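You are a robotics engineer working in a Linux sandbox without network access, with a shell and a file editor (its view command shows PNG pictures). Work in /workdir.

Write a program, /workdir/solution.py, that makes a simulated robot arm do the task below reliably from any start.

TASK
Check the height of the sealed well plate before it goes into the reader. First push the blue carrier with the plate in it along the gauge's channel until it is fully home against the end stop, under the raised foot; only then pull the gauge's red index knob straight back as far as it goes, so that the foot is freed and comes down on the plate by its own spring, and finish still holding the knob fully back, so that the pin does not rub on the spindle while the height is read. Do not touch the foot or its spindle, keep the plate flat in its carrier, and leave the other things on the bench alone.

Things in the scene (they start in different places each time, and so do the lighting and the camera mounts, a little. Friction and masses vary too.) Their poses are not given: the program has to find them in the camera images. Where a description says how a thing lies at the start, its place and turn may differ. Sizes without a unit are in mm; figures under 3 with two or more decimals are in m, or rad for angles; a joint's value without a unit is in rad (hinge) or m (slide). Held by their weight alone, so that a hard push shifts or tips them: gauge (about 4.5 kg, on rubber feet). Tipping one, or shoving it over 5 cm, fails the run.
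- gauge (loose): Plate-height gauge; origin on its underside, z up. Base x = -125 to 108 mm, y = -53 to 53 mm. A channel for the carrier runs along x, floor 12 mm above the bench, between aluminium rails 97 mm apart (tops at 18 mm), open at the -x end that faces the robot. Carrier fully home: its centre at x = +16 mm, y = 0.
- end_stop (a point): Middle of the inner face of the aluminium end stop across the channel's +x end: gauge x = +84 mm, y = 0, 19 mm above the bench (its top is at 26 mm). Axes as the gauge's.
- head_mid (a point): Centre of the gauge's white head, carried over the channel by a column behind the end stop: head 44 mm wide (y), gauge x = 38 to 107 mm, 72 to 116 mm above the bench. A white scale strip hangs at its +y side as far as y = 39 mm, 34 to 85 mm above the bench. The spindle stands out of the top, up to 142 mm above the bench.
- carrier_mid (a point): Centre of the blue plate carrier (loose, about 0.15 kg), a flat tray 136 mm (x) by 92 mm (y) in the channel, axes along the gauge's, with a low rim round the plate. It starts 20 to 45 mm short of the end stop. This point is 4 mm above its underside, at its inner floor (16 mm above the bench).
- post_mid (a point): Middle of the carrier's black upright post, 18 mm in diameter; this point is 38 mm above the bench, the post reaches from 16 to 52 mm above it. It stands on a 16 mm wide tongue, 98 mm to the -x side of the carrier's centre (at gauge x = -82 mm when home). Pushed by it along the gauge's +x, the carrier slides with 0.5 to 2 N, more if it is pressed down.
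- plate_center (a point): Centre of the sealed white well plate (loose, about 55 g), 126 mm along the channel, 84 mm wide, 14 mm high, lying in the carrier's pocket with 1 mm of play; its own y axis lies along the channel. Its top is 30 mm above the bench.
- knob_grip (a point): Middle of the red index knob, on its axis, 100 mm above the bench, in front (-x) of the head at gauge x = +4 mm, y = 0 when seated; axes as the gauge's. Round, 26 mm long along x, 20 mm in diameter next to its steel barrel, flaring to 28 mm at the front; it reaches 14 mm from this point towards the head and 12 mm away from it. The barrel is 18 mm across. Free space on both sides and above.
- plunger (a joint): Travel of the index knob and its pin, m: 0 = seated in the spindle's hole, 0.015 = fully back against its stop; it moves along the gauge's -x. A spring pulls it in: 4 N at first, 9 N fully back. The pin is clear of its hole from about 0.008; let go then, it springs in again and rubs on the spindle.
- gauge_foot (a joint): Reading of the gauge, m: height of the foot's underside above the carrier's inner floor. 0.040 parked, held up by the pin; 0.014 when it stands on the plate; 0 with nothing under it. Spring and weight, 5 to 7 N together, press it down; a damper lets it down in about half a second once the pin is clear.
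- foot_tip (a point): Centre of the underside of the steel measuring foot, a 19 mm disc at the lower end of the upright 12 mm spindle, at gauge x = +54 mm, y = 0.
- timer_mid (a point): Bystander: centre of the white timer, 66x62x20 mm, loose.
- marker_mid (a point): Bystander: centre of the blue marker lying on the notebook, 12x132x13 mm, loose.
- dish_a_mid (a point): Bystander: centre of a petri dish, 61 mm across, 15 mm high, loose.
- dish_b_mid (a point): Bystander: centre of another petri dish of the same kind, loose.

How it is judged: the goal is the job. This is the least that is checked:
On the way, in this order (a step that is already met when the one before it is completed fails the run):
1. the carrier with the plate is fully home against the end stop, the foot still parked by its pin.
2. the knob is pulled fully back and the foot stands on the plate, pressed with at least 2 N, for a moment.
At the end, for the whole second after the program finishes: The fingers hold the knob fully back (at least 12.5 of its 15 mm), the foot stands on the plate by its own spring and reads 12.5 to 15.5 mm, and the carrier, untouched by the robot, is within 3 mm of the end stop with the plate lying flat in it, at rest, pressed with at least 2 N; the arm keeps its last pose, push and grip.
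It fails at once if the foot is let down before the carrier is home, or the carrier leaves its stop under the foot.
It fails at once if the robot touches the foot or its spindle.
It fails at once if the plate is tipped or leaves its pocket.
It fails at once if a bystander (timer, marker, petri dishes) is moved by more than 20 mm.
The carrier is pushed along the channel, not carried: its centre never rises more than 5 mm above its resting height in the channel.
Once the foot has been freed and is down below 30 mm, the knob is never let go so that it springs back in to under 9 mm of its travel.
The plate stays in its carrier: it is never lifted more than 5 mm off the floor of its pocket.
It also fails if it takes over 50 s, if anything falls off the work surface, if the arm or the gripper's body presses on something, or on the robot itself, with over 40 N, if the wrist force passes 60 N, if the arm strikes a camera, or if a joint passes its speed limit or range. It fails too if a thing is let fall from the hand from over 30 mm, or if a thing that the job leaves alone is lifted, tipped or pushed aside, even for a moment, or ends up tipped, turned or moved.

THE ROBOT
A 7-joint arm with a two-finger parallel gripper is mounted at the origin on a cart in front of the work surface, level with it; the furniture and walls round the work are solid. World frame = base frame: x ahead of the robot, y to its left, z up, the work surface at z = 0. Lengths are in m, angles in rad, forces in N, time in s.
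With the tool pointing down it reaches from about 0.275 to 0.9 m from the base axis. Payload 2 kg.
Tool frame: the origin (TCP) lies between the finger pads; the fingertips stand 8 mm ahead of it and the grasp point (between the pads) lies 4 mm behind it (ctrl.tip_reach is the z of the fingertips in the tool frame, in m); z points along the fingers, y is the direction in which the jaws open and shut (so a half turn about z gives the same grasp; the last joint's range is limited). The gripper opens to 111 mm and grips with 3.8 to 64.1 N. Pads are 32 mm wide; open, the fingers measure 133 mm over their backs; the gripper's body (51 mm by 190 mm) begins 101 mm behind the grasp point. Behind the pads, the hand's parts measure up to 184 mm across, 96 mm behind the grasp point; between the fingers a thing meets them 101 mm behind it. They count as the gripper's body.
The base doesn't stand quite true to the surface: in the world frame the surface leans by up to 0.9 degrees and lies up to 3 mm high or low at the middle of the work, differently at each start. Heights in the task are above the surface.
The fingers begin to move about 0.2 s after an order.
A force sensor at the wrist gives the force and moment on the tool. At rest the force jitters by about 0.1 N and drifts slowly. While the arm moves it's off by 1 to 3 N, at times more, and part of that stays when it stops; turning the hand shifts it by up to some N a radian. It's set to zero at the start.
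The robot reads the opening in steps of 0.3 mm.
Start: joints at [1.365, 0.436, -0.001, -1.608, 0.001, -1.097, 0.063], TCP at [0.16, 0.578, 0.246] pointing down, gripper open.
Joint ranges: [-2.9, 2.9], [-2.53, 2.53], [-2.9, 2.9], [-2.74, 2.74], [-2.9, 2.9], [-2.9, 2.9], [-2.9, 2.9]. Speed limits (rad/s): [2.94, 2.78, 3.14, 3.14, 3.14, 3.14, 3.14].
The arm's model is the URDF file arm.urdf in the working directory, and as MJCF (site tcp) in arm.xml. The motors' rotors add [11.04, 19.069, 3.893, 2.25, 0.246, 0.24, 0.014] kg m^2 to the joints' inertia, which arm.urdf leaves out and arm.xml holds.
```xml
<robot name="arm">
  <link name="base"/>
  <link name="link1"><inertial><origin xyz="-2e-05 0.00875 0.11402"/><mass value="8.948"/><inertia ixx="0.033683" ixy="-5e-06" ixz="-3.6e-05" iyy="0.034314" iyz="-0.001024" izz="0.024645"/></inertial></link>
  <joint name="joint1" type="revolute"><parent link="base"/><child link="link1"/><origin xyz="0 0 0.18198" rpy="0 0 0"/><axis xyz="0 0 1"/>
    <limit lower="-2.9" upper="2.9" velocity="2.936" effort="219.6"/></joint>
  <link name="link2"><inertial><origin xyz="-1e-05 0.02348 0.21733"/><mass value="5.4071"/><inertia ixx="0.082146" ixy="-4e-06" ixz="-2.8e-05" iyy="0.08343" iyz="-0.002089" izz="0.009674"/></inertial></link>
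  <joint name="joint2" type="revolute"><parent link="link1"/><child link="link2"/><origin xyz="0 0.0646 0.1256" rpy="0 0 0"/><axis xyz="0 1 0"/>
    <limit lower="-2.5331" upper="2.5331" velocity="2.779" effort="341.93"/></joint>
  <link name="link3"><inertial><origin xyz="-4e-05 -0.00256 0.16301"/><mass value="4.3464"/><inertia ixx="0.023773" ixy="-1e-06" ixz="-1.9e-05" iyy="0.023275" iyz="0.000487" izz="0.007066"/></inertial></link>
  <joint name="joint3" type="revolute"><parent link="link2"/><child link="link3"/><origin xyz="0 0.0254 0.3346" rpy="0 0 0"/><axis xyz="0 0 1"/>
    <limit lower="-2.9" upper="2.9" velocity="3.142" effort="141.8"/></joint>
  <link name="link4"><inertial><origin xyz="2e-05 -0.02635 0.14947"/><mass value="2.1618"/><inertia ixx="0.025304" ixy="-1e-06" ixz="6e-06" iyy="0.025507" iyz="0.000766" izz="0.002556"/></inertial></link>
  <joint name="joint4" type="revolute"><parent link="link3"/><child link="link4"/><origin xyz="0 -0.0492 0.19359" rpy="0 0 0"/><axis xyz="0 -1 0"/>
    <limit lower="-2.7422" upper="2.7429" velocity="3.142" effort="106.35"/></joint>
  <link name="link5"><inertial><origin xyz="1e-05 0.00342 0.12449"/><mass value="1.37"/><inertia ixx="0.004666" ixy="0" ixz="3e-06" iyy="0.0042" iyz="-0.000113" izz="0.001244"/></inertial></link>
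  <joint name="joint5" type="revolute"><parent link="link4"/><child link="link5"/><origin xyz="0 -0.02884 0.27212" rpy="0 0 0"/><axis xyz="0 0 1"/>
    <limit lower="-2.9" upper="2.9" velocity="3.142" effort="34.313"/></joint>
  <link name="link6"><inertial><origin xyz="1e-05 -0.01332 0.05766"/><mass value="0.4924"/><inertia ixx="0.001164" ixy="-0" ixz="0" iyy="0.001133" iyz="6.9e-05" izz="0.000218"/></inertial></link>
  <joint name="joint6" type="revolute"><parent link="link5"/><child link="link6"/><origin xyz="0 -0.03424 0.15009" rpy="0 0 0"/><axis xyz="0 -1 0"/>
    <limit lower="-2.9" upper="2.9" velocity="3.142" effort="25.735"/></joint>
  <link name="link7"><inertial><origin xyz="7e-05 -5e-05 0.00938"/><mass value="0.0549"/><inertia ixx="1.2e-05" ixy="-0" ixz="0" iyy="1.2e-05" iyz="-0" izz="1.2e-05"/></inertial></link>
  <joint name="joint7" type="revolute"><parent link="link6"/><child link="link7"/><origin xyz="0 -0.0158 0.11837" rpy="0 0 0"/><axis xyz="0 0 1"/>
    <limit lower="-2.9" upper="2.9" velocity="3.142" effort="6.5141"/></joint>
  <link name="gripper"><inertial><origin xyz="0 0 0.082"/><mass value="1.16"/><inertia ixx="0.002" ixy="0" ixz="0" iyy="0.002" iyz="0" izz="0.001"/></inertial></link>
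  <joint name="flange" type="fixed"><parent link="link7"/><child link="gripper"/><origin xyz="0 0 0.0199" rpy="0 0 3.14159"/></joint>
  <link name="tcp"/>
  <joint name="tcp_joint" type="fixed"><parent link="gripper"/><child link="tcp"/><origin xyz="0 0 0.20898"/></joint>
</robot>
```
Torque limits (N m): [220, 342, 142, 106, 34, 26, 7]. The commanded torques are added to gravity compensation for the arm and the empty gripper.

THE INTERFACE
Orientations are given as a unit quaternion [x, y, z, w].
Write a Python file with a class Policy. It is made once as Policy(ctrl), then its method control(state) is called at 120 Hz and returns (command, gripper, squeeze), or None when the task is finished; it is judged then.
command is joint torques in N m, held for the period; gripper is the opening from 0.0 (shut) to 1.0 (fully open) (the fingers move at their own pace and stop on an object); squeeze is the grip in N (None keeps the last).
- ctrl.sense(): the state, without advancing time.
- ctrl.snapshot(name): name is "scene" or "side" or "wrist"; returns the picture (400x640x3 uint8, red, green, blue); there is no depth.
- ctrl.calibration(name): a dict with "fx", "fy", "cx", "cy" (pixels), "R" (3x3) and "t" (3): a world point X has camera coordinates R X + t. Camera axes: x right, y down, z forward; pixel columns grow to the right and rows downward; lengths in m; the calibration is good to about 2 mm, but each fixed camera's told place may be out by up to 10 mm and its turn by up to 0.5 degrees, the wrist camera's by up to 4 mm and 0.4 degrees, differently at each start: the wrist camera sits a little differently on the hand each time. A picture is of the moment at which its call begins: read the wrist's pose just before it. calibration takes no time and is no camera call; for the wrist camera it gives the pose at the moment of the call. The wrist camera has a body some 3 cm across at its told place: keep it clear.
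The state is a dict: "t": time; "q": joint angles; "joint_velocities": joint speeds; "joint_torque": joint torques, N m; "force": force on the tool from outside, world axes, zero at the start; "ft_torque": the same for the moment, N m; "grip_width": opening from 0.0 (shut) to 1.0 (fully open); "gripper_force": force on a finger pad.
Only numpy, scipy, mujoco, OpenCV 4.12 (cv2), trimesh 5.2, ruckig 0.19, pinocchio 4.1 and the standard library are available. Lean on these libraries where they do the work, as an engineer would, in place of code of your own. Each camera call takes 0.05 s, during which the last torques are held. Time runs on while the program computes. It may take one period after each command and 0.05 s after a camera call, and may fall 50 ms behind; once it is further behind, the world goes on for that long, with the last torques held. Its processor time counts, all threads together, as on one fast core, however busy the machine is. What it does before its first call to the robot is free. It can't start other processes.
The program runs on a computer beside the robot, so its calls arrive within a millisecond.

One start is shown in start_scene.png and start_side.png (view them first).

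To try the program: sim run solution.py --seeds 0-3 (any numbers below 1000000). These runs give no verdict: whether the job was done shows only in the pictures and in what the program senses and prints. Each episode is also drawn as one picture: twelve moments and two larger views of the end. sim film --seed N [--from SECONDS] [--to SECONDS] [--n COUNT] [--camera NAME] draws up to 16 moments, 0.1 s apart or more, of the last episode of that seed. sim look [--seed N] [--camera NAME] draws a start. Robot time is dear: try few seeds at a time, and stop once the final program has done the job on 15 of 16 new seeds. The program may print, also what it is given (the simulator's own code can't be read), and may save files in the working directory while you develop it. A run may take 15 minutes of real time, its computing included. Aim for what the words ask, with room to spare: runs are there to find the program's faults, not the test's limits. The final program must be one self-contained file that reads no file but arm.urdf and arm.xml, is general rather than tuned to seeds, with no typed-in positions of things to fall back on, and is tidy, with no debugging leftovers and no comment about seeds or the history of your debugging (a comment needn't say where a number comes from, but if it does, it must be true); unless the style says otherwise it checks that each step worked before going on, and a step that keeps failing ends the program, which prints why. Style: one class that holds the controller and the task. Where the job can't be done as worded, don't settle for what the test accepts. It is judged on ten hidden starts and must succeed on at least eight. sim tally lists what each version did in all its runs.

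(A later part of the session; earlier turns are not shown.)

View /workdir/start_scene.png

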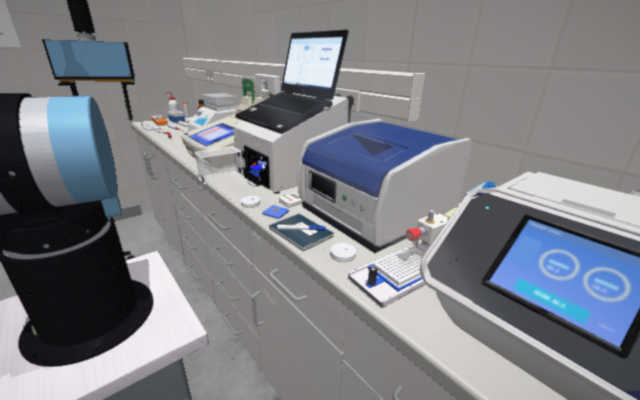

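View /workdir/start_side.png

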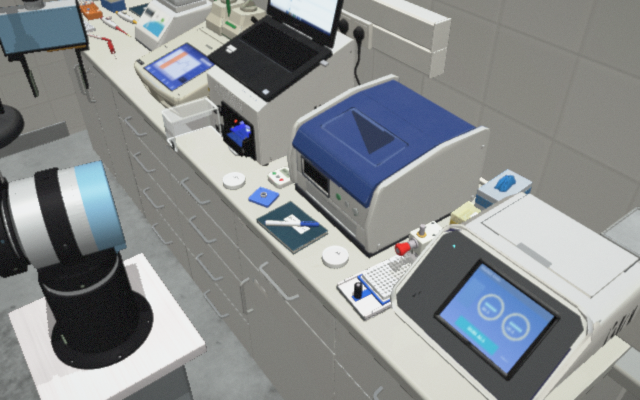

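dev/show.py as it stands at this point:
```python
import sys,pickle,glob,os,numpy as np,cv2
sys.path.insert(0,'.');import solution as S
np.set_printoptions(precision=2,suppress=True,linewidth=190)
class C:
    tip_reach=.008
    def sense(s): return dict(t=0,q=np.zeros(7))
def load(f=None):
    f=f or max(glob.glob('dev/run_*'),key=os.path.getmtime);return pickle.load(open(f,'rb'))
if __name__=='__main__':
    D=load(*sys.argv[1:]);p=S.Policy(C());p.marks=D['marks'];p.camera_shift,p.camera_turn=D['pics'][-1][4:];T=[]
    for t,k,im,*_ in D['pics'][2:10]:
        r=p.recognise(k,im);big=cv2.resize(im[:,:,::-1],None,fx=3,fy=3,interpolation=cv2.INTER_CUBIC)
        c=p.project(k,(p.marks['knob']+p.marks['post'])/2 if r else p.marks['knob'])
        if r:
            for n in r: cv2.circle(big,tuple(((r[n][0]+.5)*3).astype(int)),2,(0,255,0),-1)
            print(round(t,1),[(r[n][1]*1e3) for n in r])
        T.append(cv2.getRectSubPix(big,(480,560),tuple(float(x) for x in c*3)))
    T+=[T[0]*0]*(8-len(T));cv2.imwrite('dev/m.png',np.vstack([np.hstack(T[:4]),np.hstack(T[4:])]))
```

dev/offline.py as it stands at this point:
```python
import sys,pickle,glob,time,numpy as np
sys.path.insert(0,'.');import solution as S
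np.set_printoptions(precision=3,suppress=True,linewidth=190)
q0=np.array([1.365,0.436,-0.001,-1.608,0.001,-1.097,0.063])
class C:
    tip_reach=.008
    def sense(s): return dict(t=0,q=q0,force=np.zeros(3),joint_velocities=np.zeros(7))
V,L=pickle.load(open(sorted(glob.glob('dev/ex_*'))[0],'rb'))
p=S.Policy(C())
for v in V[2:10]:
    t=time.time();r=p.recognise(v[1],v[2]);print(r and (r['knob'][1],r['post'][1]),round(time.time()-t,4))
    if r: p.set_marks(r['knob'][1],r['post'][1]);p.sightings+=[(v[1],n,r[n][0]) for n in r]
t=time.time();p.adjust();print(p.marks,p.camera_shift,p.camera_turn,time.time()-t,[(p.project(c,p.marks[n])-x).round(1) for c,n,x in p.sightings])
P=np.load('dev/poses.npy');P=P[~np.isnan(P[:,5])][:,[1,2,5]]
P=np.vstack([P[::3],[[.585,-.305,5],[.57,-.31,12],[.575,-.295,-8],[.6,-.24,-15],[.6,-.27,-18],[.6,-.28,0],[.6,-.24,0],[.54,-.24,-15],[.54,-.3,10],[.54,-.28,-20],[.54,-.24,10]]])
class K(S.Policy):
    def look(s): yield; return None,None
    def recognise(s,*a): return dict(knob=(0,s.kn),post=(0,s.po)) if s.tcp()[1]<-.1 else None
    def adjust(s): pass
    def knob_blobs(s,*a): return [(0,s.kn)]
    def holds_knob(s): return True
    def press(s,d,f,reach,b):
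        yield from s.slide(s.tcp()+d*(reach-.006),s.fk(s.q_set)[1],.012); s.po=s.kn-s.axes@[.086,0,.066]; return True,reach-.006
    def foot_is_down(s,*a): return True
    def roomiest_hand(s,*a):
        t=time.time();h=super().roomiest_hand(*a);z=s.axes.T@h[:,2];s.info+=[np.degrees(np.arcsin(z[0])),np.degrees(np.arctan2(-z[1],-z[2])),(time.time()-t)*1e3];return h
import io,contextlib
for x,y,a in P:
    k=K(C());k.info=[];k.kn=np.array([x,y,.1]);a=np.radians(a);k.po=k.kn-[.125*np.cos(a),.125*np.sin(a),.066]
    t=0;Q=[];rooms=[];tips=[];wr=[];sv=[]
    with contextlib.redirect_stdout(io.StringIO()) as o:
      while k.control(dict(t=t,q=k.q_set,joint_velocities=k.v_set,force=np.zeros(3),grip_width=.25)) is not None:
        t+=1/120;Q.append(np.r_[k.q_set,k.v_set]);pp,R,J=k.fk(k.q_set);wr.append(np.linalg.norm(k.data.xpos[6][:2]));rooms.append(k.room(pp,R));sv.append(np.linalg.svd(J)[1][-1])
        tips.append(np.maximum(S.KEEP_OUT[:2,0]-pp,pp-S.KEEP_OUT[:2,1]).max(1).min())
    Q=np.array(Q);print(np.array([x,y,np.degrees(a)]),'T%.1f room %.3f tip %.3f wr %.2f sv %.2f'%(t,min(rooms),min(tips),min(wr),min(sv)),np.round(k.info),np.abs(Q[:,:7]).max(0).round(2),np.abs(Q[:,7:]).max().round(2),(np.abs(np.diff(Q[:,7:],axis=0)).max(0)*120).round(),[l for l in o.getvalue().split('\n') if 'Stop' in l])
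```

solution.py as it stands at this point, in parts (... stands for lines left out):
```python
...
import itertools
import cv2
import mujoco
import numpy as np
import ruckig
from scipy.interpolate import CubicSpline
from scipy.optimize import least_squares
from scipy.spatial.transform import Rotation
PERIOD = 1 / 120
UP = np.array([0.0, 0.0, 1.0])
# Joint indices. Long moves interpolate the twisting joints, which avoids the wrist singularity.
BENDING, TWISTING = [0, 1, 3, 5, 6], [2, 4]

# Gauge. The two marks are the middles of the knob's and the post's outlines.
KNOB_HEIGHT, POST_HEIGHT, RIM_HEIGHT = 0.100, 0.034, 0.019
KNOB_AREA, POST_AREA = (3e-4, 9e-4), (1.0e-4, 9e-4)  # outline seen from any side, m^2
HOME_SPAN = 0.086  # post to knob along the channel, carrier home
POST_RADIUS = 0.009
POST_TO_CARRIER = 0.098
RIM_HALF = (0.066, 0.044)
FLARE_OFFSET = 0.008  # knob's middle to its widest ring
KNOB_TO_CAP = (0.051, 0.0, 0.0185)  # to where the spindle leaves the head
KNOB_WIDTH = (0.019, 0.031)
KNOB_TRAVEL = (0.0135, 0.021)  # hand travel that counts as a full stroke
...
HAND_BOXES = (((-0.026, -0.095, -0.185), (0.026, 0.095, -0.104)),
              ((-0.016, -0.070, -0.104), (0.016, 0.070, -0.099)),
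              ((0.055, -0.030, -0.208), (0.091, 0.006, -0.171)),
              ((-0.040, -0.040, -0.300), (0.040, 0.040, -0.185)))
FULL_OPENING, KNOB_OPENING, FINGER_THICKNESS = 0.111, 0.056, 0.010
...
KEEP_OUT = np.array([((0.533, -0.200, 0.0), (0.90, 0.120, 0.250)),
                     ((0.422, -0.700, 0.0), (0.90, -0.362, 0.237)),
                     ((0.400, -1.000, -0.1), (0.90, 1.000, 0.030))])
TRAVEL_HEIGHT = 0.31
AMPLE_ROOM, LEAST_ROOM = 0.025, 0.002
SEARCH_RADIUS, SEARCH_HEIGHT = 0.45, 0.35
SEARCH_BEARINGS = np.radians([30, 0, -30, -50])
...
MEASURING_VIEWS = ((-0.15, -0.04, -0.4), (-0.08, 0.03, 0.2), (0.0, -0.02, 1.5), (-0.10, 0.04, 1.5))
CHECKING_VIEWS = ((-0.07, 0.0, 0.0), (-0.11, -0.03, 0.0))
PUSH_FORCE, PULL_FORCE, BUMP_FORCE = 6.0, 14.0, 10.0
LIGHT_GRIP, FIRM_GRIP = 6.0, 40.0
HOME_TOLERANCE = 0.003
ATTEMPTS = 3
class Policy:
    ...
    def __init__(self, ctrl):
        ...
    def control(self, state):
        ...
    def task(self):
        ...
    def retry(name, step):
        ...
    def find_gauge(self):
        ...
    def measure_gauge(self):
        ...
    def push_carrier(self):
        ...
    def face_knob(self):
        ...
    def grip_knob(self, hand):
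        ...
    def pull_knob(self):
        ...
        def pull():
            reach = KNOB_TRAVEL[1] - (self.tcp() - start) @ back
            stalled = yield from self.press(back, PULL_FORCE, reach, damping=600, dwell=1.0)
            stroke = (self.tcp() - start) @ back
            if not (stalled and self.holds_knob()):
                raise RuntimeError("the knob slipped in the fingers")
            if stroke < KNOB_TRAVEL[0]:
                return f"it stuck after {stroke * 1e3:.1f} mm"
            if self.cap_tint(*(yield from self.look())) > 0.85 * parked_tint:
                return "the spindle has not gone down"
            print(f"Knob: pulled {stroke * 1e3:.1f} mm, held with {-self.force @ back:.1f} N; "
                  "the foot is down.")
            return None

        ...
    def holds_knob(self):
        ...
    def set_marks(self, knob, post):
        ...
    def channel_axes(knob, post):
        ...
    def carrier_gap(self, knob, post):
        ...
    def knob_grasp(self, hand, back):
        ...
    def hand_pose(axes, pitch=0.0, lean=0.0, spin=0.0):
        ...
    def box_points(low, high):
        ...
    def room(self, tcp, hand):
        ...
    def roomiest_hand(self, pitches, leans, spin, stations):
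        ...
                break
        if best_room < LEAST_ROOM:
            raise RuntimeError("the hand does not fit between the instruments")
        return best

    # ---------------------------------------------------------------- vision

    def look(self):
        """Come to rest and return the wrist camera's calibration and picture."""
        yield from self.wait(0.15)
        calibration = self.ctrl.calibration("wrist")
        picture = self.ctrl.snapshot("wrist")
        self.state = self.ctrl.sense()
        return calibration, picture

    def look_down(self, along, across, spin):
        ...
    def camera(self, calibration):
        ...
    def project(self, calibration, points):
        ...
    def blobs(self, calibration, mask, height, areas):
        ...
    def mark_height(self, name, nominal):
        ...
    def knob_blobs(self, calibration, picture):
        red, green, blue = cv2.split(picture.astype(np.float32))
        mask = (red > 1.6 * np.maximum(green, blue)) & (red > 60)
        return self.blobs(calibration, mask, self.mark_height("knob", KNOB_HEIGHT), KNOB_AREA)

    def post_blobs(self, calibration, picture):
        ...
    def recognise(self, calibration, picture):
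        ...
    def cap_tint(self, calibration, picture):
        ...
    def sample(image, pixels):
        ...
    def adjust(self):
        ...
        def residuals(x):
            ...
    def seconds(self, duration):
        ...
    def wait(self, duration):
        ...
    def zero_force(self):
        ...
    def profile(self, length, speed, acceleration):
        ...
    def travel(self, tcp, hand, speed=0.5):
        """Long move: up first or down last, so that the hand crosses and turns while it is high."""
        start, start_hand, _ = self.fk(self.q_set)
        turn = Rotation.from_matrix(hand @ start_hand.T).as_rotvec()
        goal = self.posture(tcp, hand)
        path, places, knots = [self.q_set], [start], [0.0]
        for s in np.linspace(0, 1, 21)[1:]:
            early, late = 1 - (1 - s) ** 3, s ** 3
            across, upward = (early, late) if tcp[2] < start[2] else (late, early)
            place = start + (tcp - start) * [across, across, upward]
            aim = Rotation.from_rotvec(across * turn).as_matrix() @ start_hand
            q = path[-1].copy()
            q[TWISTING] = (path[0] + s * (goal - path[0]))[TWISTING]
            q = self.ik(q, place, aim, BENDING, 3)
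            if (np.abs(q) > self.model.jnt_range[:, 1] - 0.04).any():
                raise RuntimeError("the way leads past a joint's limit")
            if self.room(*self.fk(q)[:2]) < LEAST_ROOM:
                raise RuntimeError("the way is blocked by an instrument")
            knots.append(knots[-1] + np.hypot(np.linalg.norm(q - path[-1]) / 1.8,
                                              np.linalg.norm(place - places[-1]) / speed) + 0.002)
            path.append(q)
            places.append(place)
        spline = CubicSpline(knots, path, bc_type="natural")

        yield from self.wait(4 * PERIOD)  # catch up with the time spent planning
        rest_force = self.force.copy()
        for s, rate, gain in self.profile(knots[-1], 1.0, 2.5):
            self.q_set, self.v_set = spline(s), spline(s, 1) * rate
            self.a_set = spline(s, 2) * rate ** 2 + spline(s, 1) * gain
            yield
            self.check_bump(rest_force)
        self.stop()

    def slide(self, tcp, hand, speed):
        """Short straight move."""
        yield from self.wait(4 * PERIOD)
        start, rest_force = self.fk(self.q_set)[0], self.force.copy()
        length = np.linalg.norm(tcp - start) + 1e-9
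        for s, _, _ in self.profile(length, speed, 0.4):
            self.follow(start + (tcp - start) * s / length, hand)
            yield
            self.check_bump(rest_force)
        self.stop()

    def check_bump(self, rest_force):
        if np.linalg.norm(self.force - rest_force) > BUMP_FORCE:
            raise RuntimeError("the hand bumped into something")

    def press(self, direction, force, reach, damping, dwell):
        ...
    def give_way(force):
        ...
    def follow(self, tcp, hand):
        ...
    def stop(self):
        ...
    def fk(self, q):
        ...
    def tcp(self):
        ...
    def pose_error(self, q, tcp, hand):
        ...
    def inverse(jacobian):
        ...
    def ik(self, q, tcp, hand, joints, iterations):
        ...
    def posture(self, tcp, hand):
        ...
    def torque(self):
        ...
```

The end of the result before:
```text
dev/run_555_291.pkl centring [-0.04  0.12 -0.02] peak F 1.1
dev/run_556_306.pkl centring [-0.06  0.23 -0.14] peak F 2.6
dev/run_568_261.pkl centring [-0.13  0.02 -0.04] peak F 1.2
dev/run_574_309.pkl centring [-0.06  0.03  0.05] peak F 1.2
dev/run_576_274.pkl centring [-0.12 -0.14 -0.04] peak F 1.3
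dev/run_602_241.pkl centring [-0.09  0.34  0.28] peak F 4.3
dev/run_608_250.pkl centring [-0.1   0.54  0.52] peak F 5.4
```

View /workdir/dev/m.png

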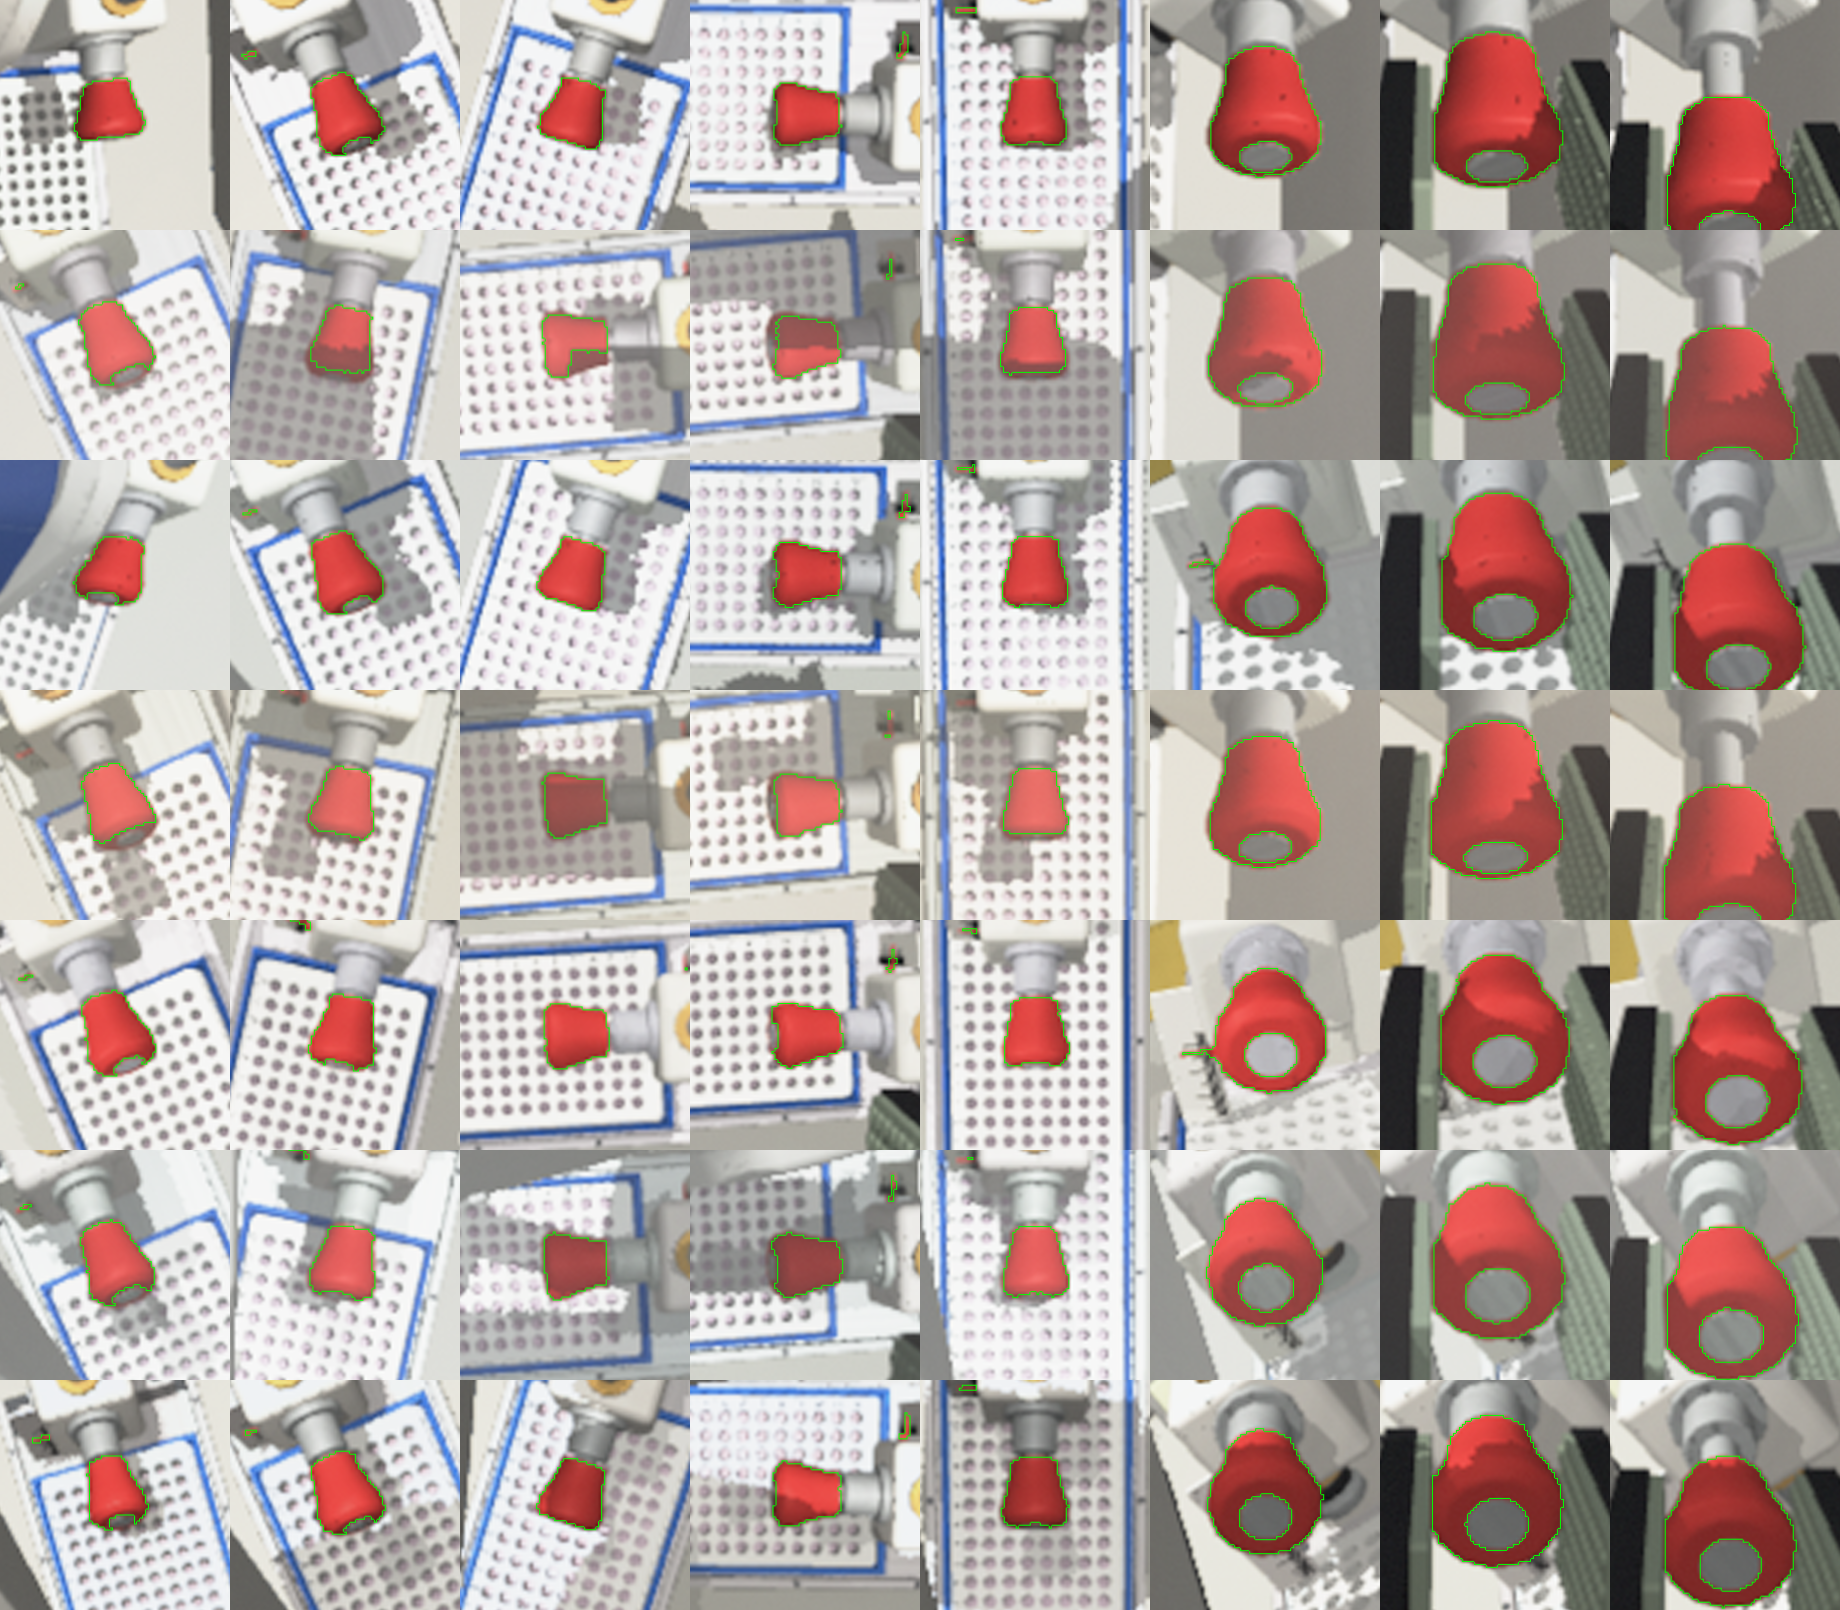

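```bash
cd /workdir; cat > dev/var.py <<'E'
import sys;sys.path.insert(0,'dev');from show import *
for ratio,ks in((1.6,1),(1.4,1),(1.3,1),(1.3,5),(1.4,5),(1.25,5)):
    class P(S.Policy):
        def knob_blobs(s,k,im):
            r,g,b=cv2.split(im.astype('float32'));m=((r>ratio*np.maximum(g,b))&(r-g>1.5*(g-b))&(r>50)).astype('uint8')
            m=cv2.morphologyEx(m,cv2.MORPH_OPEN,cv2.getStructuringElement(cv2.MORPH_ELLIPSE,(ks,ks)))
            return s.blobs(k,m,s.mark_height('knob',.1),S.KNOB_AREA)
    out=[]
    for f in sorted(glob.glob('dev/run_*')):
        D=load(f);p=P(C());p.marks=dict(D['marks'])
        for t,k,im,marks,*_ in D['pics'][:-4]:
            r=marks and p.recognise(k,im)
            if r:p.sightings+=[(k,n,r[n][0]) for n in r]
        p.adjust();z0=p.marks['knob'].copy();k,im=D['pics'][-3][1:3];p.sightings.append((k,'knob',p.knob_blobs(k,im)[0][0]));p.adjust()
        out.append([np.sqrt(np.mean([np.sum((p.project(c,p.marks[n])-x)**2) for c,n,x in p.sightings if n=='knob'])),np.linalg.norm(p.marks['knob']-z0)*1e3,p.camera_shift[2]*1e3])
    print(ratio,ks,*np.array(out).T)
E
python dev/var.py
```

```text
1.6 1 [0.27 0.74 0.17 0.31 0.32 0.25 0.32] [0.8  0.62 2.33 2.   1.13 3.77 0.23] [ 0.1  -2.98 -2.52 -3.68  0.61 -4.24  0.11]
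1.4 1 [0.31 0.43 0.14 0.22 0.3  0.27 0.31] [0.99 0.86 2.34 1.13 0.96 3.57 0.25] [-0.04 -1.92 -2.31 -2.17  0.83 -3.8   0.2 ]
1.3 1 [0.32 0.43 0.15 0.22 0.3  0.25 0.35] [1.21 1.17 2.31 1.01 1.06 3.55 0.34] [ 0.12 -1.48 -2.31 -1.97  0.65 -3.69  0.29]
1.3 5 [0.25 0.45 0.19 0.26 0.08 0.25 0.37] [0.63 0.83 2.51 1.03 1.28 3.68 0.36] [ 0.3  -1.84 -2.77 -2.    0.13 -3.91 -0.24]
1.4 5 [0.22 0.48 0.18 0.23 0.11 0.26 0.33] [0.8  0.9  2.54 1.2  1.32 3.88 0.31] [ 0.59 -1.92 -2.72 -2.16  0.04 -4.26 -0.11]
1.25 5 [0.21 0.45 0.19 0.25 0.12 0.23 0.33] [0.45 0.85 2.54 1.07 1.39 3.79 0.3 ] [ 0.07 -1.78 -2.8  -2.08 -0.05 -3.92  0.01]
```

```bash
cd /workdir; python - <<'E'
s=open('solution.py').read()
s=s.replace('''        mask = (red > 1.6 * np.maximum(green, blue)) & (red > 60)
''','''        mask = (red > 1.35 * np.maximum(green, blue)) & (red - green > 1.5 * (green - blue)) & (red > 50)
        disc = cv2.getStructuringElement(cv2.MORPH_ELLIPSE, (5, 5))
        mask = cv2.morphologyEx(mask.astype(np.uint8), cv2.MORPH_OPEN, disc)  # removes the pointer
''').replace('''        mask = (red > 1.35 * np.maximum(green, blue)) & (red - green > 1.5 * (green - blue)) & (red > 50)
''','''        not_brass = red - green > 1.5 * (green - blue)
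        mask = (red > 1.35 * np.maximum(green, blue)) & (red > 50) & not_brass
''')
s=s.replace("HOME_SPAN = 0.086  # post to knob along the channel, carrier home","HOME_SPAN = 0.087  # from mark to mark along the channel, carrier home")
s=s.replace('''    def look(self):
        """Come to rest and return the wrist camera's calibration and picture."""
        yield from self.wait(0.15)''','''    def look(self, settle=0.15):
        """Come to rest and return the wrist camera's calibration and picture."""
        yield from self.wait(settle)''')
s=s.replace("if self.cap_tint(*(yield from self.look())) >","if self.cap_tint(*(yield from self.look(settle=0))) >")
s=s.replace("        if np.linalg.norm(self.force - rest_force) > BUMP_FORCE:","        if np.linalg.norm(self.force) > rest_force + BUMP_FORCE:")
s=s.replace("rest_force = self.force.copy()","rest_force = np.linalg.norm(self.force)").replace("self.fk(self.q_set)[0], self.force.copy()","self.fk(self.q_set)[0], np.linalg.norm(self.force)")
open('solution.py','w').write(s)
w=open('dev/wrap.txt').read().replace("def look(s):","def look(s,**k):").replace("super().look()","super().look(**k)");open('dev/wrap.txt','w').write(w)
E
cat solution.py; awk 'length>100' solution.py
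```

```text
"""Plate-height check: push the carrier home, then pull the index knob back and hold it.

The gauge is found with the wrist camera by its red knob and its carrier's black post. It stands
between two instruments that are closer together than the hand is wide, so for each contact the
hand is leant whichever way leaves it most room. Lengths are in m, angles in rad, forces in N.
"""
import itertools

import cv2
import mujoco
import numpy as np
import ruckig
from scipy.interpolate import CubicSpline
from scipy.optimize import least_squares
from scipy.spatial.transform import Rotation

PERIOD = 1 / 120
UP = np.array([0.0, 0.0, 1.0])
# Joint indices. Long moves interpolate the twisting joints, which avoids the wrist singularity.
BENDING, TWISTING = [0, 1, 3, 5, 6], [2, 4]

# Gauge. The two marks are the middles of the knob's and the post's outlines.
KNOB_HEIGHT, POST_HEIGHT, RIM_HEIGHT = 0.100, 0.034, 0.019
KNOB_AREA, POST_AREA = (3e-4, 9e-4), (1.0e-4, 9e-4)  # outline seen from any side, m^2
HOME_SPAN = 0.087  # from mark to mark along the channel, carrier home
POST_RADIUS = 0.009
POST_TO_CARRIER = 0.098
RIM_HALF = (0.066, 0.044)
FLARE_OFFSET = 0.008  # knob's middle to its widest ring
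KNOB_TO_CAP = (0.051, 0.0, 0.0185)  # to where the spindle leaves the head
KNOB_WIDTH = (0.019, 0.031)
KNOB_TRAVEL = (0.0135, 0.021)  # hand travel that counts as a full stroke

# Hand, in the tool frame: boxes round its body, finger slides, camera and flange.
HAND_BOXES = (((-0.026, -0.095, -0.185), (0.026, 0.095, -0.104)),
              ((-0.016, -0.070, -0.104), (0.016, 0.070, -0.099)),
              ((0.055, -0.030, -0.208), (0.091, 0.006, -0.171)),
              ((-0.040, -0.040, -0.300), (0.040, 0.040, -0.185)))
FULL_OPENING, KNOB_OPENING, FINGER_THICKNESS = 0.111, 0.056, 0.010

# Keep-out boxes for the hand's body, in the world: the two fixed instruments, and the bench
# with the low things on it. They only choose the hand's lean and never supply a target.
KEEP_OUT = np.array([((0.533, -0.200, 0.0), (0.90, 0.120, 0.250)),
                     ((0.422, -0.700, 0.0), (0.90, -0.362, 0.237)),
                     ((0.400, -1.000, -0.1), (0.90, 1.000, 0.030))])
TRAVEL_HEIGHT = 0.31
AMPLE_ROOM, LEAST_ROOM = 0.025, 0.002

SEARCH_RADIUS, SEARCH_HEIGHT = 0.45, 0.35
SEARCH_BEARINGS = np.radians([30, 0, -30, -50])
# Camera places along and across the channel from the knob, and the hand's turn.
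MEASURING_VIEWS = ((-0.15, -0.04, -0.4), (-0.08, 0.03, 0.2), (0.0, -0.02, 1.5), (-0.10, 0.04, 1.5))
CHECKING_VIEWS = ((-0.07, 0.0, 0.0), (-0.11, -0.03, 0.0))

PUSH_FORCE, PULL_FORCE, BUMP_FORCE = 6.0, 14.0, 10.0
LIGHT_GRIP, FIRM_GRIP = 6.0, 40.0
HOME_TOLERANCE = 0.003
ATTEMPTS = 3


class Policy:
    """The task is a generator that updates the joint set point and yields once per period."""

    def __init__(self, ctrl):
        self.ctrl = ctrl
        self.model = mujoco.MjModel.from_xml_path("arm.xml")
        self.model.opt.gravity[:] = 0  # the robot compensates gravity itself
        self.data = mujoco.MjData(self.model)
        self.hand_points = np.vstack([self.box_points(*box) for box in HAND_BOXES])

        self.state = ctrl.sense()
        self.q_set = np.array(self.state["q"])
        self.v_set, self.a_set, self.integral = np.zeros((3, 7))
        self.opening, self.squeeze = FULL_OPENING, LIGHT_GRIP
        self.force, self.force_zero = np.zeros((2, 3))

        self.sightings = []  # (calibration, mark name, pixel)
        self.marks = {}  # mark name -> world point
        self.camera_shift, self.camera_turn = np.zeros((2, 3))
        self.axes = np.eye(3)  # the gauge's axes, as columns
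        self.steps = self.task()

    def control(self, state):
        self.state = state
        self.force += 0.4 * (state["force"] - self.force_zero - self.force)
        try:
            next(self.steps)
        except StopIteration:
            return None
        except RuntimeError as reason:
            print(f"Stopped at {state['t']:.1f} s: {reason}")
            return None
        return self.torque(), self.opening / FULL_OPENING, self.squeeze

    # ------------------------------------------------------------------ task

    def task(self):
        yield from self.find_gauge()
        yield from self.measure_gauge()
        yield from self.retry("pushing the carrier home", self.push_carrier)
        hand = yield from self.face_knob()
        yield from self.retry("gripping the knob", lambda: self.grip_knob(hand))
        yield from self.pull_knob()

    @staticmethod
    def retry(name, step):
        """Run a step, which returns None or what went wrong, until it works."""
        for _ in range(ATTEMPTS):
            fault = yield from step()
            if fault is None:
                return
            print(f"{name}: {fault}")
        raise RuntimeError(f"{name} failed {ATTEMPTS} times")

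    def find_gauge(self):
        """Sweep the wrist camera along the bench until the gauge is recognised."""
        for bearing in SEARCH_BEARINGS:
            turn = Rotation.from_euler("z", bearing).as_matrix()
            yield from self.travel(turn @ [SEARCH_RADIUS, 0, SEARCH_HEIGHT],
                                   self.hand_pose(turn, pitch=0.25))
            seen = self.recognise(*(yield from self.look()))
            if seen:
                self.set_marks(seen["knob"][1], seen["post"][1])
                return
        raise RuntimeError("the gauge was not found")

    def measure_gauge(self):
        """Triangulate the knob and the post from views with the hand turned differently."""
        for view in MEASURING_VIEWS:
            calibration, seen = yield from self.look_down(*view)
            if seen:
                self.sightings += [(calibration, name, seen[name][0]) for name in seen]
        self.adjust()

    def push_carrier(self):
        """Push the post with the tip of the shut fingers until the end stop is felt; then look."""
        forward = self.axes[:, 0]
        gap = self.carrier_gap(self.marks["knob"], self.marks["post"])
        touch = self.marks["post"] + 0.006 * UP - POST_RADIUS * forward
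        lead, overrun = 0.015, 0.008
        edge = np.array([0, FINGER_THICKNESS, self.ctrl.tip_reach])
        hand = self.roomiest_hand(
            np.radians([5]), np.radians(np.arange(-25, 26, 2.5)), np.pi / 2,
            lambda R: [touch - R @ edge + d * forward for d in (-lead, gap + overrun)])
        start = touch - hand @ edge - lead * forward

        self.opening = 0.0
        yield from self.travel(start, hand, 0.25)
        yield from self.zero_force()
        stalled = yield from self.press(forward, PUSH_FORCE, lead + gap + overrun,
                                        damping=300, dwell=0.4)
        pushed = (self.tcp() - start) @ forward - lead
        yield from self.slide(self.tcp() - lead * forward, hand, 0.05)

        fault = "the carrier could not be seen afterwards"
        for view in CHECKING_VIEWS:
            _, seen = yield from self.look_down(*view)
            if not seen:
                continue
            self.marks["post"] = seen["post"][1]
            left = self.carrier_gap(seen["knob"][1], seen["post"][1])
            if not stalled:
                return "the end stop was not felt"
            if abs(left) < HOME_TOLERANCE:
                print(f"Carrier: pushed {pushed * 1e3:.1f} mm of the {gap * 1e3:.1f} mm expected, "
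                      f"to the stop; seen {left * 1e3:.1f} mm from home.")
                return None
            fault = f"it stopped {left * 1e3:.1f} mm from home"
        return fault

    def face_knob(self):
        """Bring the open fingers down in front of the knob; return the hand's orientation."""
        hand = self.roomiest_hand(
            np.radians([50, 55, 60, 65, 70, 75]), np.radians(np.arange(-45, 61, 2.5)), 0,
            lambda R: [self.knob_grasp(R, back) for back in (0, 0.04)])
        ready = self.knob_grasp(hand, 0.04)
        self.opening = KNOB_OPENING
        yield from self.travel(ready, hand, 0.25)
        return hand

    def grip_knob(self, hand):
        """Aim with one more look, close lightly while the hand centres itself, then squeeze."""
        calibration, picture = yield from self.look()
        near = [pixel for pixel, point in self.knob_blobs(calibration, picture)
                if np.linalg.norm(point - self.marks["knob"]) < 0.02]
        if not near:
            return "the knob is not in front of the fingers"
        self.sightings.append((calibration, "knob", near[0]))
        self.adjust()
        yield from self.slide(self.knob_grasp(hand, 0.04), hand, 0.05)
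        yield from self.slide(self.knob_grasp(hand, 0), hand, 0.06)
        yield from self.zero_force()

        jaw = hand[:, 1]
        target = self.fk(self.q_set)[0]
        for t in self.seconds(2.0):
            self.opening = max(0.0, KNOB_OPENING - 0.04 * t)
            self.squeeze = np.interp(t, (1.3, 1.7), (LIGHT_GRIP, FIRM_GRIP))
            target += PERIOD * self.give_way(jaw * (self.force @ jaw))
            self.follow(target, hand)
            yield
        self.stop()
        if self.holds_knob():
            return None
        width = self.state["grip_width"] * FULL_OPENING
        self.opening, self.squeeze = KNOB_OPENING, LIGHT_GRIP
        yield from self.wait(0.6)
        yield from self.slide(self.knob_grasp(hand, 0.04), hand, 0.06)
        return f"the fingers closed to {width * 1e3:.1f} mm"

    def pull_knob(self):
        """Pull to the knob's stop and keep pulling. The knob is never let go from here on."""
        parked_tint = self.cap_tint(*(yield from self.look()))
        start, back = self.tcp(), -self.axes[:, 0]

        def pull():
            reach = KNOB_TRAVEL[1] - (self.tcp() - start) @ back
            stalled = yield from self.press(back, PULL_FORCE, reach, damping=600, dwell=1.0)
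            stroke = (self.tcp() - start) @ back
            if not (stalled and self.holds_knob()):
                raise RuntimeError("the knob slipped in the fingers")
            if stroke < KNOB_TRAVEL[0]:
                return f"it stuck after {stroke * 1e3:.1f} mm"
            if self.cap_tint(*(yield from self.look(settle=0))) > 0.85 * parked_tint:
                return "the spindle has not gone down"
            print(f"Knob: pulled {stroke * 1e3:.1f} mm, held with {-self.force @ back:.1f} N; "
                  "the foot is down.")
            return None

        yield from self.retry("pulling the knob", pull)

    def holds_knob(self):
        return (KNOB_WIDTH[0] < self.state["grip_width"] * FULL_OPENING < KNOB_WIDTH[1]
                and self.state["gripper_force"] > FIRM_GRIP / 2)

    # -------------------------------------------------------------- geometry

    def set_marks(self, knob, post):
        self.marks = {"knob": knob, "post": post}
        self.axes = self.channel_axes(knob, post)

    @staticmethod
    def channel_axes(knob, post):
        return Rotation.from_euler("z", np.arctan2(knob[1] - post[1], knob[0] - post[0])).as_matrix()

    def carrier_gap(self, knob, post):
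        return (knob - post) @ self.axes[:, 0] - HOME_SPAN

    def knob_grasp(self, hand, back):
        """TCP that puts the pads on the knob's widest ring, or stands `back` short of that."""
        return self.marks["knob"] - FLARE_OFFSET * self.axes[:, 0] + (0.002 - back) * hand[:, 2]

    @staticmethod
    def hand_pose(axes, pitch=0.0, lean=0.0, spin=0.0):
        """Hand pointing down, spun about itself, pitched to point along +x, then leant to +y."""
        turn = Rotation.from_euler("zyx", [spin, -pitch, -lean]).as_matrix()
        return axes @ turn @ np.diag([1.0, -1.0, -1.0])

    @staticmethod
    def box_points(low, high):
        """Points along a box's edges."""
        ticks = [np.linspace(a, b, int((b - a) / 0.01) + 2) for a, b in zip(low, high)]
        grid = np.array(list(itertools.product(*ticks)))
        return grid[((grid == low) | (grid == high)).sum(axis=1) >= 2]

    def room(self, tcp, hand):
        """Least gap between the hand's body and the keep-out boxes."""
        points = (tcp + self.hand_points @ hand.T).T
        low, high = KEEP_OUT[:, 0, :, None], KEEP_OUT[:, 1, :, None]
        return np.maximum(low - points, points - high).max(axis=1).min()

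    def roomiest_hand(self, pitches, leans, spin, stations):
        """Best lean, at the first pitch that leaves ample room at every TCP in stations(hand)."""
        best_room, best = -np.inf, None
        for pitch in pitches:
            for lean in leans:
                hand = self.hand_pose(self.axes, pitch, lean, spin)
                room = min(self.room(tcp, hand) for tcp in stations(hand))
                if room > best_room:
                    best_room, best = room, hand
            if best_room >= AMPLE_ROOM:
                break
        if best_room < LEAST_ROOM:
            raise RuntimeError("the hand does not fit between the instruments")
        return best

    # ---------------------------------------------------------------- vision

    def look(self, settle=0.15):
        """Come to rest and return the wrist camera's calibration and picture."""
        yield from self.wait(settle)
        calibration = self.ctrl.calibration("wrist")
        picture = self.ctrl.snapshot("wrist")
        self.state = self.ctrl.sense()
        return calibration, picture

    def look_down(self, along, across, spin):
        """Recognise the gauge with the camera above a place given relative to the knob."""
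        hand = self.hand_pose(self.axes @ Rotation.from_euler("z", spin).as_matrix(), pitch=0.15)
        camera = np.mean(HAND_BOXES[2], axis=0)
        tcp = self.marks["knob"] + self.axes @ [along, across, 0] - hand @ camera
        yield from self.travel(np.append(tcp[:2], TRAVEL_HEIGHT), hand)
        calibration, picture = yield from self.look()
        return calibration, self.recognise(calibration, picture)

    def camera(self, calibration):
        """Intrinsic matrix and pose (K, R, t), with the estimated mounting error taken out."""
        K = np.array([[calibration["fx"], 0, calibration["cx"]],
                      [0, calibration["fy"], calibration["cy"]], [0, 0, 1]])
        turn = cv2.Rodrigues(self.camera_turn)[0]
        return K, turn @ calibration["R"], turn @ calibration["t"] + self.camera_shift

    def project(self, calibration, points):
        K, R, t = self.camera(calibration)
        image = (points @ R.T + t) @ K.T
        return image[..., :2] / image[..., 2:]

    def blobs(self, calibration, mask, height, areas):
        """(pixel, world point) of the mask's patches that have the right size at this height."""
        K, R, t = self.camera(calibration)
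        eye, to_ray = -R.T @ t, R.T @ np.linalg.inv(K)
        mask = mask.astype(np.uint8)
        found = []
        for contour in cv2.findContours(mask, cv2.RETR_EXTERNAL, cv2.CHAIN_APPROX_SIMPLE)[0]:
            moments = cv2.moments(cv2.convexHull(contour))
            clipped = contour.min() == 0 or (contour.max(axis=0) + 1 == mask.shape[::-1]).any()
            if clipped or moments["m00"] < 20:
                continue
            pixel = np.array([moments["m10"], moments["m01"]]) / moments["m00"]
            ray = to_ray @ np.append(pixel, 1)
            depth = (height - eye[2]) / ray[2]
            if depth > 0 and areas[0] < moments["m00"] * (depth / K[0, 0]) ** 2 < areas[1]:
                found.append((pixel, eye + depth * ray))
        return found

    def mark_height(self, name, nominal):
        return self.marks[name][2] if name in self.marks else nominal

    def knob_blobs(self, calibration, picture):
        red, green, blue = cv2.split(picture.astype(np.float32))
        not_brass = red - green > 1.5 * (green - blue)
        mask = (red > 1.35 * np.maximum(green, blue)) & (red > 50) & not_brass
        disc = cv2.getStructuringElement(cv2.MORPH_ELLIPSE, (5, 5))
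        mask = cv2.morphologyEx(mask.astype(np.uint8), cv2.MORPH_OPEN, disc)  # removes the pointer
        return self.blobs(calibration, mask, self.mark_height("knob", KNOB_HEIGHT), KNOB_AREA)

    def post_blobs(self, calibration, picture):
        """The post is judged against its surroundings, as its own shade varies with exposure."""
        value = cv2.cvtColor(picture, cv2.COLOR_RGB2HSV)[..., 2]
        disc = cv2.getStructuringElement(cv2.MORPH_ELLIPSE, (9, 9))
        value = cv2.morphologyEx(value, cv2.MORPH_OPEN, disc)  # removes its bright cap
        value = cv2.morphologyEx(value, cv2.MORPH_CLOSE, disc)  # removes thin dark lines
        darkest = cv2.erode(value, np.ones((15, 15), np.uint8))
        ground = cv2.morphologyEx(value, cv2.MORPH_CLOSE, np.ones((31, 31), np.uint8))
        mask = (darkest < 0.6 * ground) & (value < 0.72 * darkest + 0.28 * ground)
        return self.blobs(calibration, mask, self.mark_height("post", POST_HEIGHT), POST_AREA)

    def recognise(self, calibration, picture):
        """The knob and post that have the carrier's blue rim between them, or None."""
        red, green, blue = cv2.split(picture.astype(np.float32))
        is_blue = (blue > 1.35 * red) & (blue > 1.1 * green) & (blue > 60)
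        near_blue = cv2.dilate(is_blue.astype(np.uint8), np.ones((7, 7), np.uint8))
        posts = self.post_blobs(calibration, picture)
        ticks = np.linspace(-1, 1, 15)
        rim = np.array([(x, y) for s in ticks for x, y in ((s, 1), (s, -1), (-1, s))]) * RIM_HALF

        best_share, best = 0.5, None
        for knob, post in itertools.product(self.knob_blobs(calibration, picture), posts):
            if not -0.01 < np.linalg.norm((knob[1] - post[1])[:2]) - HOME_SPAN < 0.06:
                continue
            outline = np.column_stack([rim + (POST_TO_CARRIER, 0),
                                       np.full(len(rim), RIM_HEIGHT - POST_HEIGHT)])
            outline = post[1] + outline @ self.channel_axes(knob[1], post[1]).T
            share = self.sample(near_blue, self.project(calibration, outline)).mean()
            if share > best_share:
                best_share, best = share, {"knob": knob, "post": post}
        return best

    def cap_tint(self, calibration, picture):
        """Blue-to-red ratio where the spindle leaves the head. The parked spindle is grey; with
        the foot down on the plate it has sunk out of sight and the brass cap shows instead."""
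        patch = [(x, y, 0) for x in (-0.002, 0, 0.002) for y in (-0.002, 0, 0.002)]
        points = self.marks["knob"] + np.add(patch, KNOB_TO_CAP) @ self.axes.T
        red, _, blue = np.median(self.sample(picture, self.project(calibration, points)), axis=0)
        return blue / max(red, 1.0)

    @staticmethod
    def sample(image, pixels):
        return cv2.remap(image, pixels[None].astype(np.float32), None, cv2.INTER_NEAREST)[0]

    def adjust(self):
        """Fit the two marks and the camera's mounting error to the sightings, less outliers."""
        def residuals(x):
            knob, post, self.camera_shift, self.camera_turn = x.reshape(4, 3).copy()
            marks = {"knob": knob, "post": post}
            pixels = [(self.project(calibration, marks[name]) - pixel) / 0.5
                      for calibration, name, pixel in self.sightings]
            heights = [(knob[2] - KNOB_HEIGHT) / 0.003,
                       (knob[2] - post[2] - (KNOB_HEIGHT - POST_HEIGHT)) / 0.0015]
            return np.concatenate([*pixels, heights, self.camera_shift / 0.0025,
                                   self.camera_turn / 0.004])

        guess = np.concatenate([self.marks["knob"], self.marks["post"], np.zeros(6)])
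        while all(sum(s[1] == name for s in self.sightings) >= 2 for name in self.marks):
            fit = least_squares(residuals, guess, method="lm", xtol=1e-6)
            misses = np.abs(residuals(fit.x)[:2 * len(self.sightings)])
            if misses.max() < 3:
                self.set_marks(fit.x[:3], fit.x[3:6])
                return
            del self.sightings[misses.argmax() // 2]
        raise RuntimeError("too few views of the gauge agree")

    # ---------------------------------------------------------------- motion

    def seconds(self, duration):
        """Elapsed times, one per period, ending on `duration`."""
        start, elapsed = self.state["t"], 0.0
        while elapsed < duration:
            elapsed = min(duration, self.state["t"] - start + PERIOD)
            yield elapsed

    def wait(self, duration):
        for _ in self.seconds(duration):
            yield

    def zero_force(self):
        yield from self.wait(0.15)
        readings = []
        for _ in self.seconds(0.15):
            readings.append(self.state["force"])
            yield
        self.force_zero, self.force = np.mean(readings, axis=0), np.zeros(3)

    def profile(self, length, speed, acceleration):
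        """Jerk-limited progress along a path: (place, speed, acceleration), one per period."""
        request, trajectory = ruckig.InputParameter(1), ruckig.Trajectory(1)
        request.current_position, request.target_position = [0.0], [length]
        request.max_velocity, request.max_acceleration = [speed], [acceleration]
        request.max_jerk = [6 * acceleration]
        ruckig.Ruckig(1).calculate(request, trajectory)
        return (np.ravel(trajectory.at_time(t)) for t in self.seconds(trajectory.duration))

    def travel(self, tcp, hand, speed=0.5):
        """Long move: up first or down last, so that the hand crosses and turns while it is high."""
        start, start_hand, _ = self.fk(self.q_set)
        turn = Rotation.from_matrix(hand @ start_hand.T).as_rotvec()
        goal = self.posture(tcp, hand)
        path, places, knots = [self.q_set], [start], [0.0]
        for s in np.linspace(0, 1, 21)[1:]:
            early, late = 1 - (1 - s) ** 3, s ** 3
            across, upward = (early, late) if tcp[2] < start[2] else (late, early)
            place = start + (tcp - start) * [across, across, upward]
            aim = Rotation.from_rotvec(across * turn).as_matrix() @ start_hand
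            q = path[-1].copy()
            q[TWISTING] = (path[0] + s * (goal - path[0]))[TWISTING]
            q = self.ik(q, place, aim, BENDING, 3)
            if (np.abs(q) > self.model.jnt_range[:, 1] - 0.04).any():
                raise RuntimeError("the way leads past a joint's limit")
            if self.room(*self.fk(q)[:2]) < LEAST_ROOM:
                raise RuntimeError("the way is blocked by an instrument")
            knots.append(knots[-1] + np.hypot(np.linalg.norm(q - path[-1]) / 1.8,
                                              np.linalg.norm(place - places[-1]) / speed) + 0.002)
            path.append(q)
            places.append(place)
        spline = CubicSpline(knots, path, bc_type="natural")

        yield from self.wait(4 * PERIOD)  # catch up with the time spent planning
        rest_force = np.linalg.norm(self.force)
        for s, rate, gain in self.profile(knots[-1], 1.0, 2.5):
            self.q_set, self.v_set = spline(s), spline(s, 1) * rate
            self.a_set = spline(s, 2) * rate ** 2 + spline(s, 1) * gain
            yield
            self.check_bump(rest_force)
        self.stop()

    def slide(self, tcp, hand, speed):
        """Short straight move."""
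        yield from self.wait(4 * PERIOD)
        start, rest_force = self.fk(self.q_set)[0], np.linalg.norm(self.force)
        length = np.linalg.norm(tcp - start) + 1e-9
        for s, _, _ in self.profile(length, speed, 0.4):
            self.follow(start + (tcp - start) * s / length, hand)
            yield
            self.check_bump(rest_force)
        self.stop()

    def check_bump(self, rest_force):
        if np.linalg.norm(self.force) > rest_force + BUMP_FORCE:
            raise RuntimeError("the hand bumped into something")

    def press(self, direction, force, reach, damping, dwell):
        """Advance, giving way sideways; True once `force` has stalled the hand for `dwell` s."""
        origin, hand, _ = self.fk(self.q_set)
        start, advance, aside = self.tcp(), 0.0, np.zeros(3)
        stalled_for = 0.0
        for t in self.seconds(10.0):
            resistance = -self.force @ direction
            limit = min(0.015, 0.1 * t)
            advance += PERIOD * np.clip((force - resistance) / damping, -limit, limit)
            aside += PERIOD * self.give_way(self.force + resistance * direction)
            aside = np.clip(aside, -0.003, 0.003)
            self.follow(origin + advance * direction + aside, hand)
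            yield
            stalled_for = stalled_for + PERIOD if resistance > force - 1 else 0.0
            if stalled_for > dwell or (self.tcp() - start) @ direction > reach:
                break
        self.stop()
        return stalled_for > dwell

    @staticmethod
    def give_way(force):
        """Velocity with which the hand yields to a side force beyond the sensor's error."""
        size = np.linalg.norm(force)
        return force * (1 - 1 / size) / 600 if size > 1 else np.zeros(3)

    def follow(self, tcp, hand):
        error, jacobian = self.pose_error(self.q_set, tcp, hand)
        step = self.inverse(jacobian) @ error
        self.q_set, self.v_set = self.q_set + step, step / PERIOD

    def stop(self):
        self.v_set, self.a_set = np.zeros((2, 7))

    # ------------------------------------------------- kinematics and torque

    def fk(self, q):
        """TCP position, orientation and Jacobian."""
        self.data.qpos[:] = q
        mujoco.mj_kinematics(self.model, self.data)
        mujoco.mj_comPos(self.model, self.data)
        jacobian = np.zeros((6, 7))
        site = self.data.site("tcp")
        mujoco.mj_jacSite(self.model, self.data, jacobian[:3], jacobian[3:], site.id)
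        return site.xpos.copy(), site.xmat.reshape(3, 3).copy(), jacobian

    def tcp(self):
        return self.fk(self.state["q"])[0]

    def pose_error(self, q, tcp, hand):
        position, orientation, jacobian = self.fk(q)
        turn = Rotation.from_matrix(hand @ orientation.T).as_rotvec()
        return np.concatenate([tcp - position, turn]), jacobian

    @staticmethod
    def inverse(jacobian):
        return jacobian.T @ np.linalg.inv(jacobian @ jacobian.T + 1e-6 * np.eye(6))

    def ik(self, q, tcp, hand, joints, iterations):
        """Move `joints` of q towards a pose; where they cannot meet it, the aim gives way."""
        q, rows = q.copy(), np.array([5, 5, 5, 1, 1, 1])
        for _ in range(iterations):
            error, jacobian = self.pose_error(q, tcp, hand)
            step = np.linalg.lstsq(rows[:, None] * jacobian[:, joints], rows * error, rcond=None)[0]
            q[joints] += step / max(1.0, np.abs(step).max() / 0.4)
        return q

    def posture(self, tcp, hand):
        """Joints for a pose with the elbow up and the arm little twisted."""
        q = np.array([np.arctan2(tcp[1], tcp[0]), 0.4, 0, -2.0, 0, 0, 0])
        q = self.ik(self.ik(q, tcp, hand, BENDING, 12), tcp, hand, BENDING + TWISTING, 8)
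        if np.linalg.norm(self.pose_error(q, tcp, hand)[0]) > 1e-4:
            raise RuntimeError("a pose is out of the arm's reach")
        return q

    def torque(self):
        """Computed-torque PID round the joint set point."""
        q, v = self.state["q"], self.state["joint_velocities"]
        bandwidth = 30.0
        error = self.q_set - q
        self.integral = np.clip(self.integral + 5 * bandwidth ** 2 * error * PERIOD, -15, 15)
        self.data.qpos[:], self.data.qvel[:] = q, v
        self.data.qacc[:] = (self.a_set + bandwidth ** 2 * error
                             + 1.7 * bandwidth * (self.v_set - v) + self.integral)
        mujoco.mj_inverse(self.model, self.data)
        return self.data.qfrc_inverse.copy()
        return Rotation.from_euler("z", np.arctan2(knob[1] - post[1], knob[0] - post[0])).as_matrix()
```

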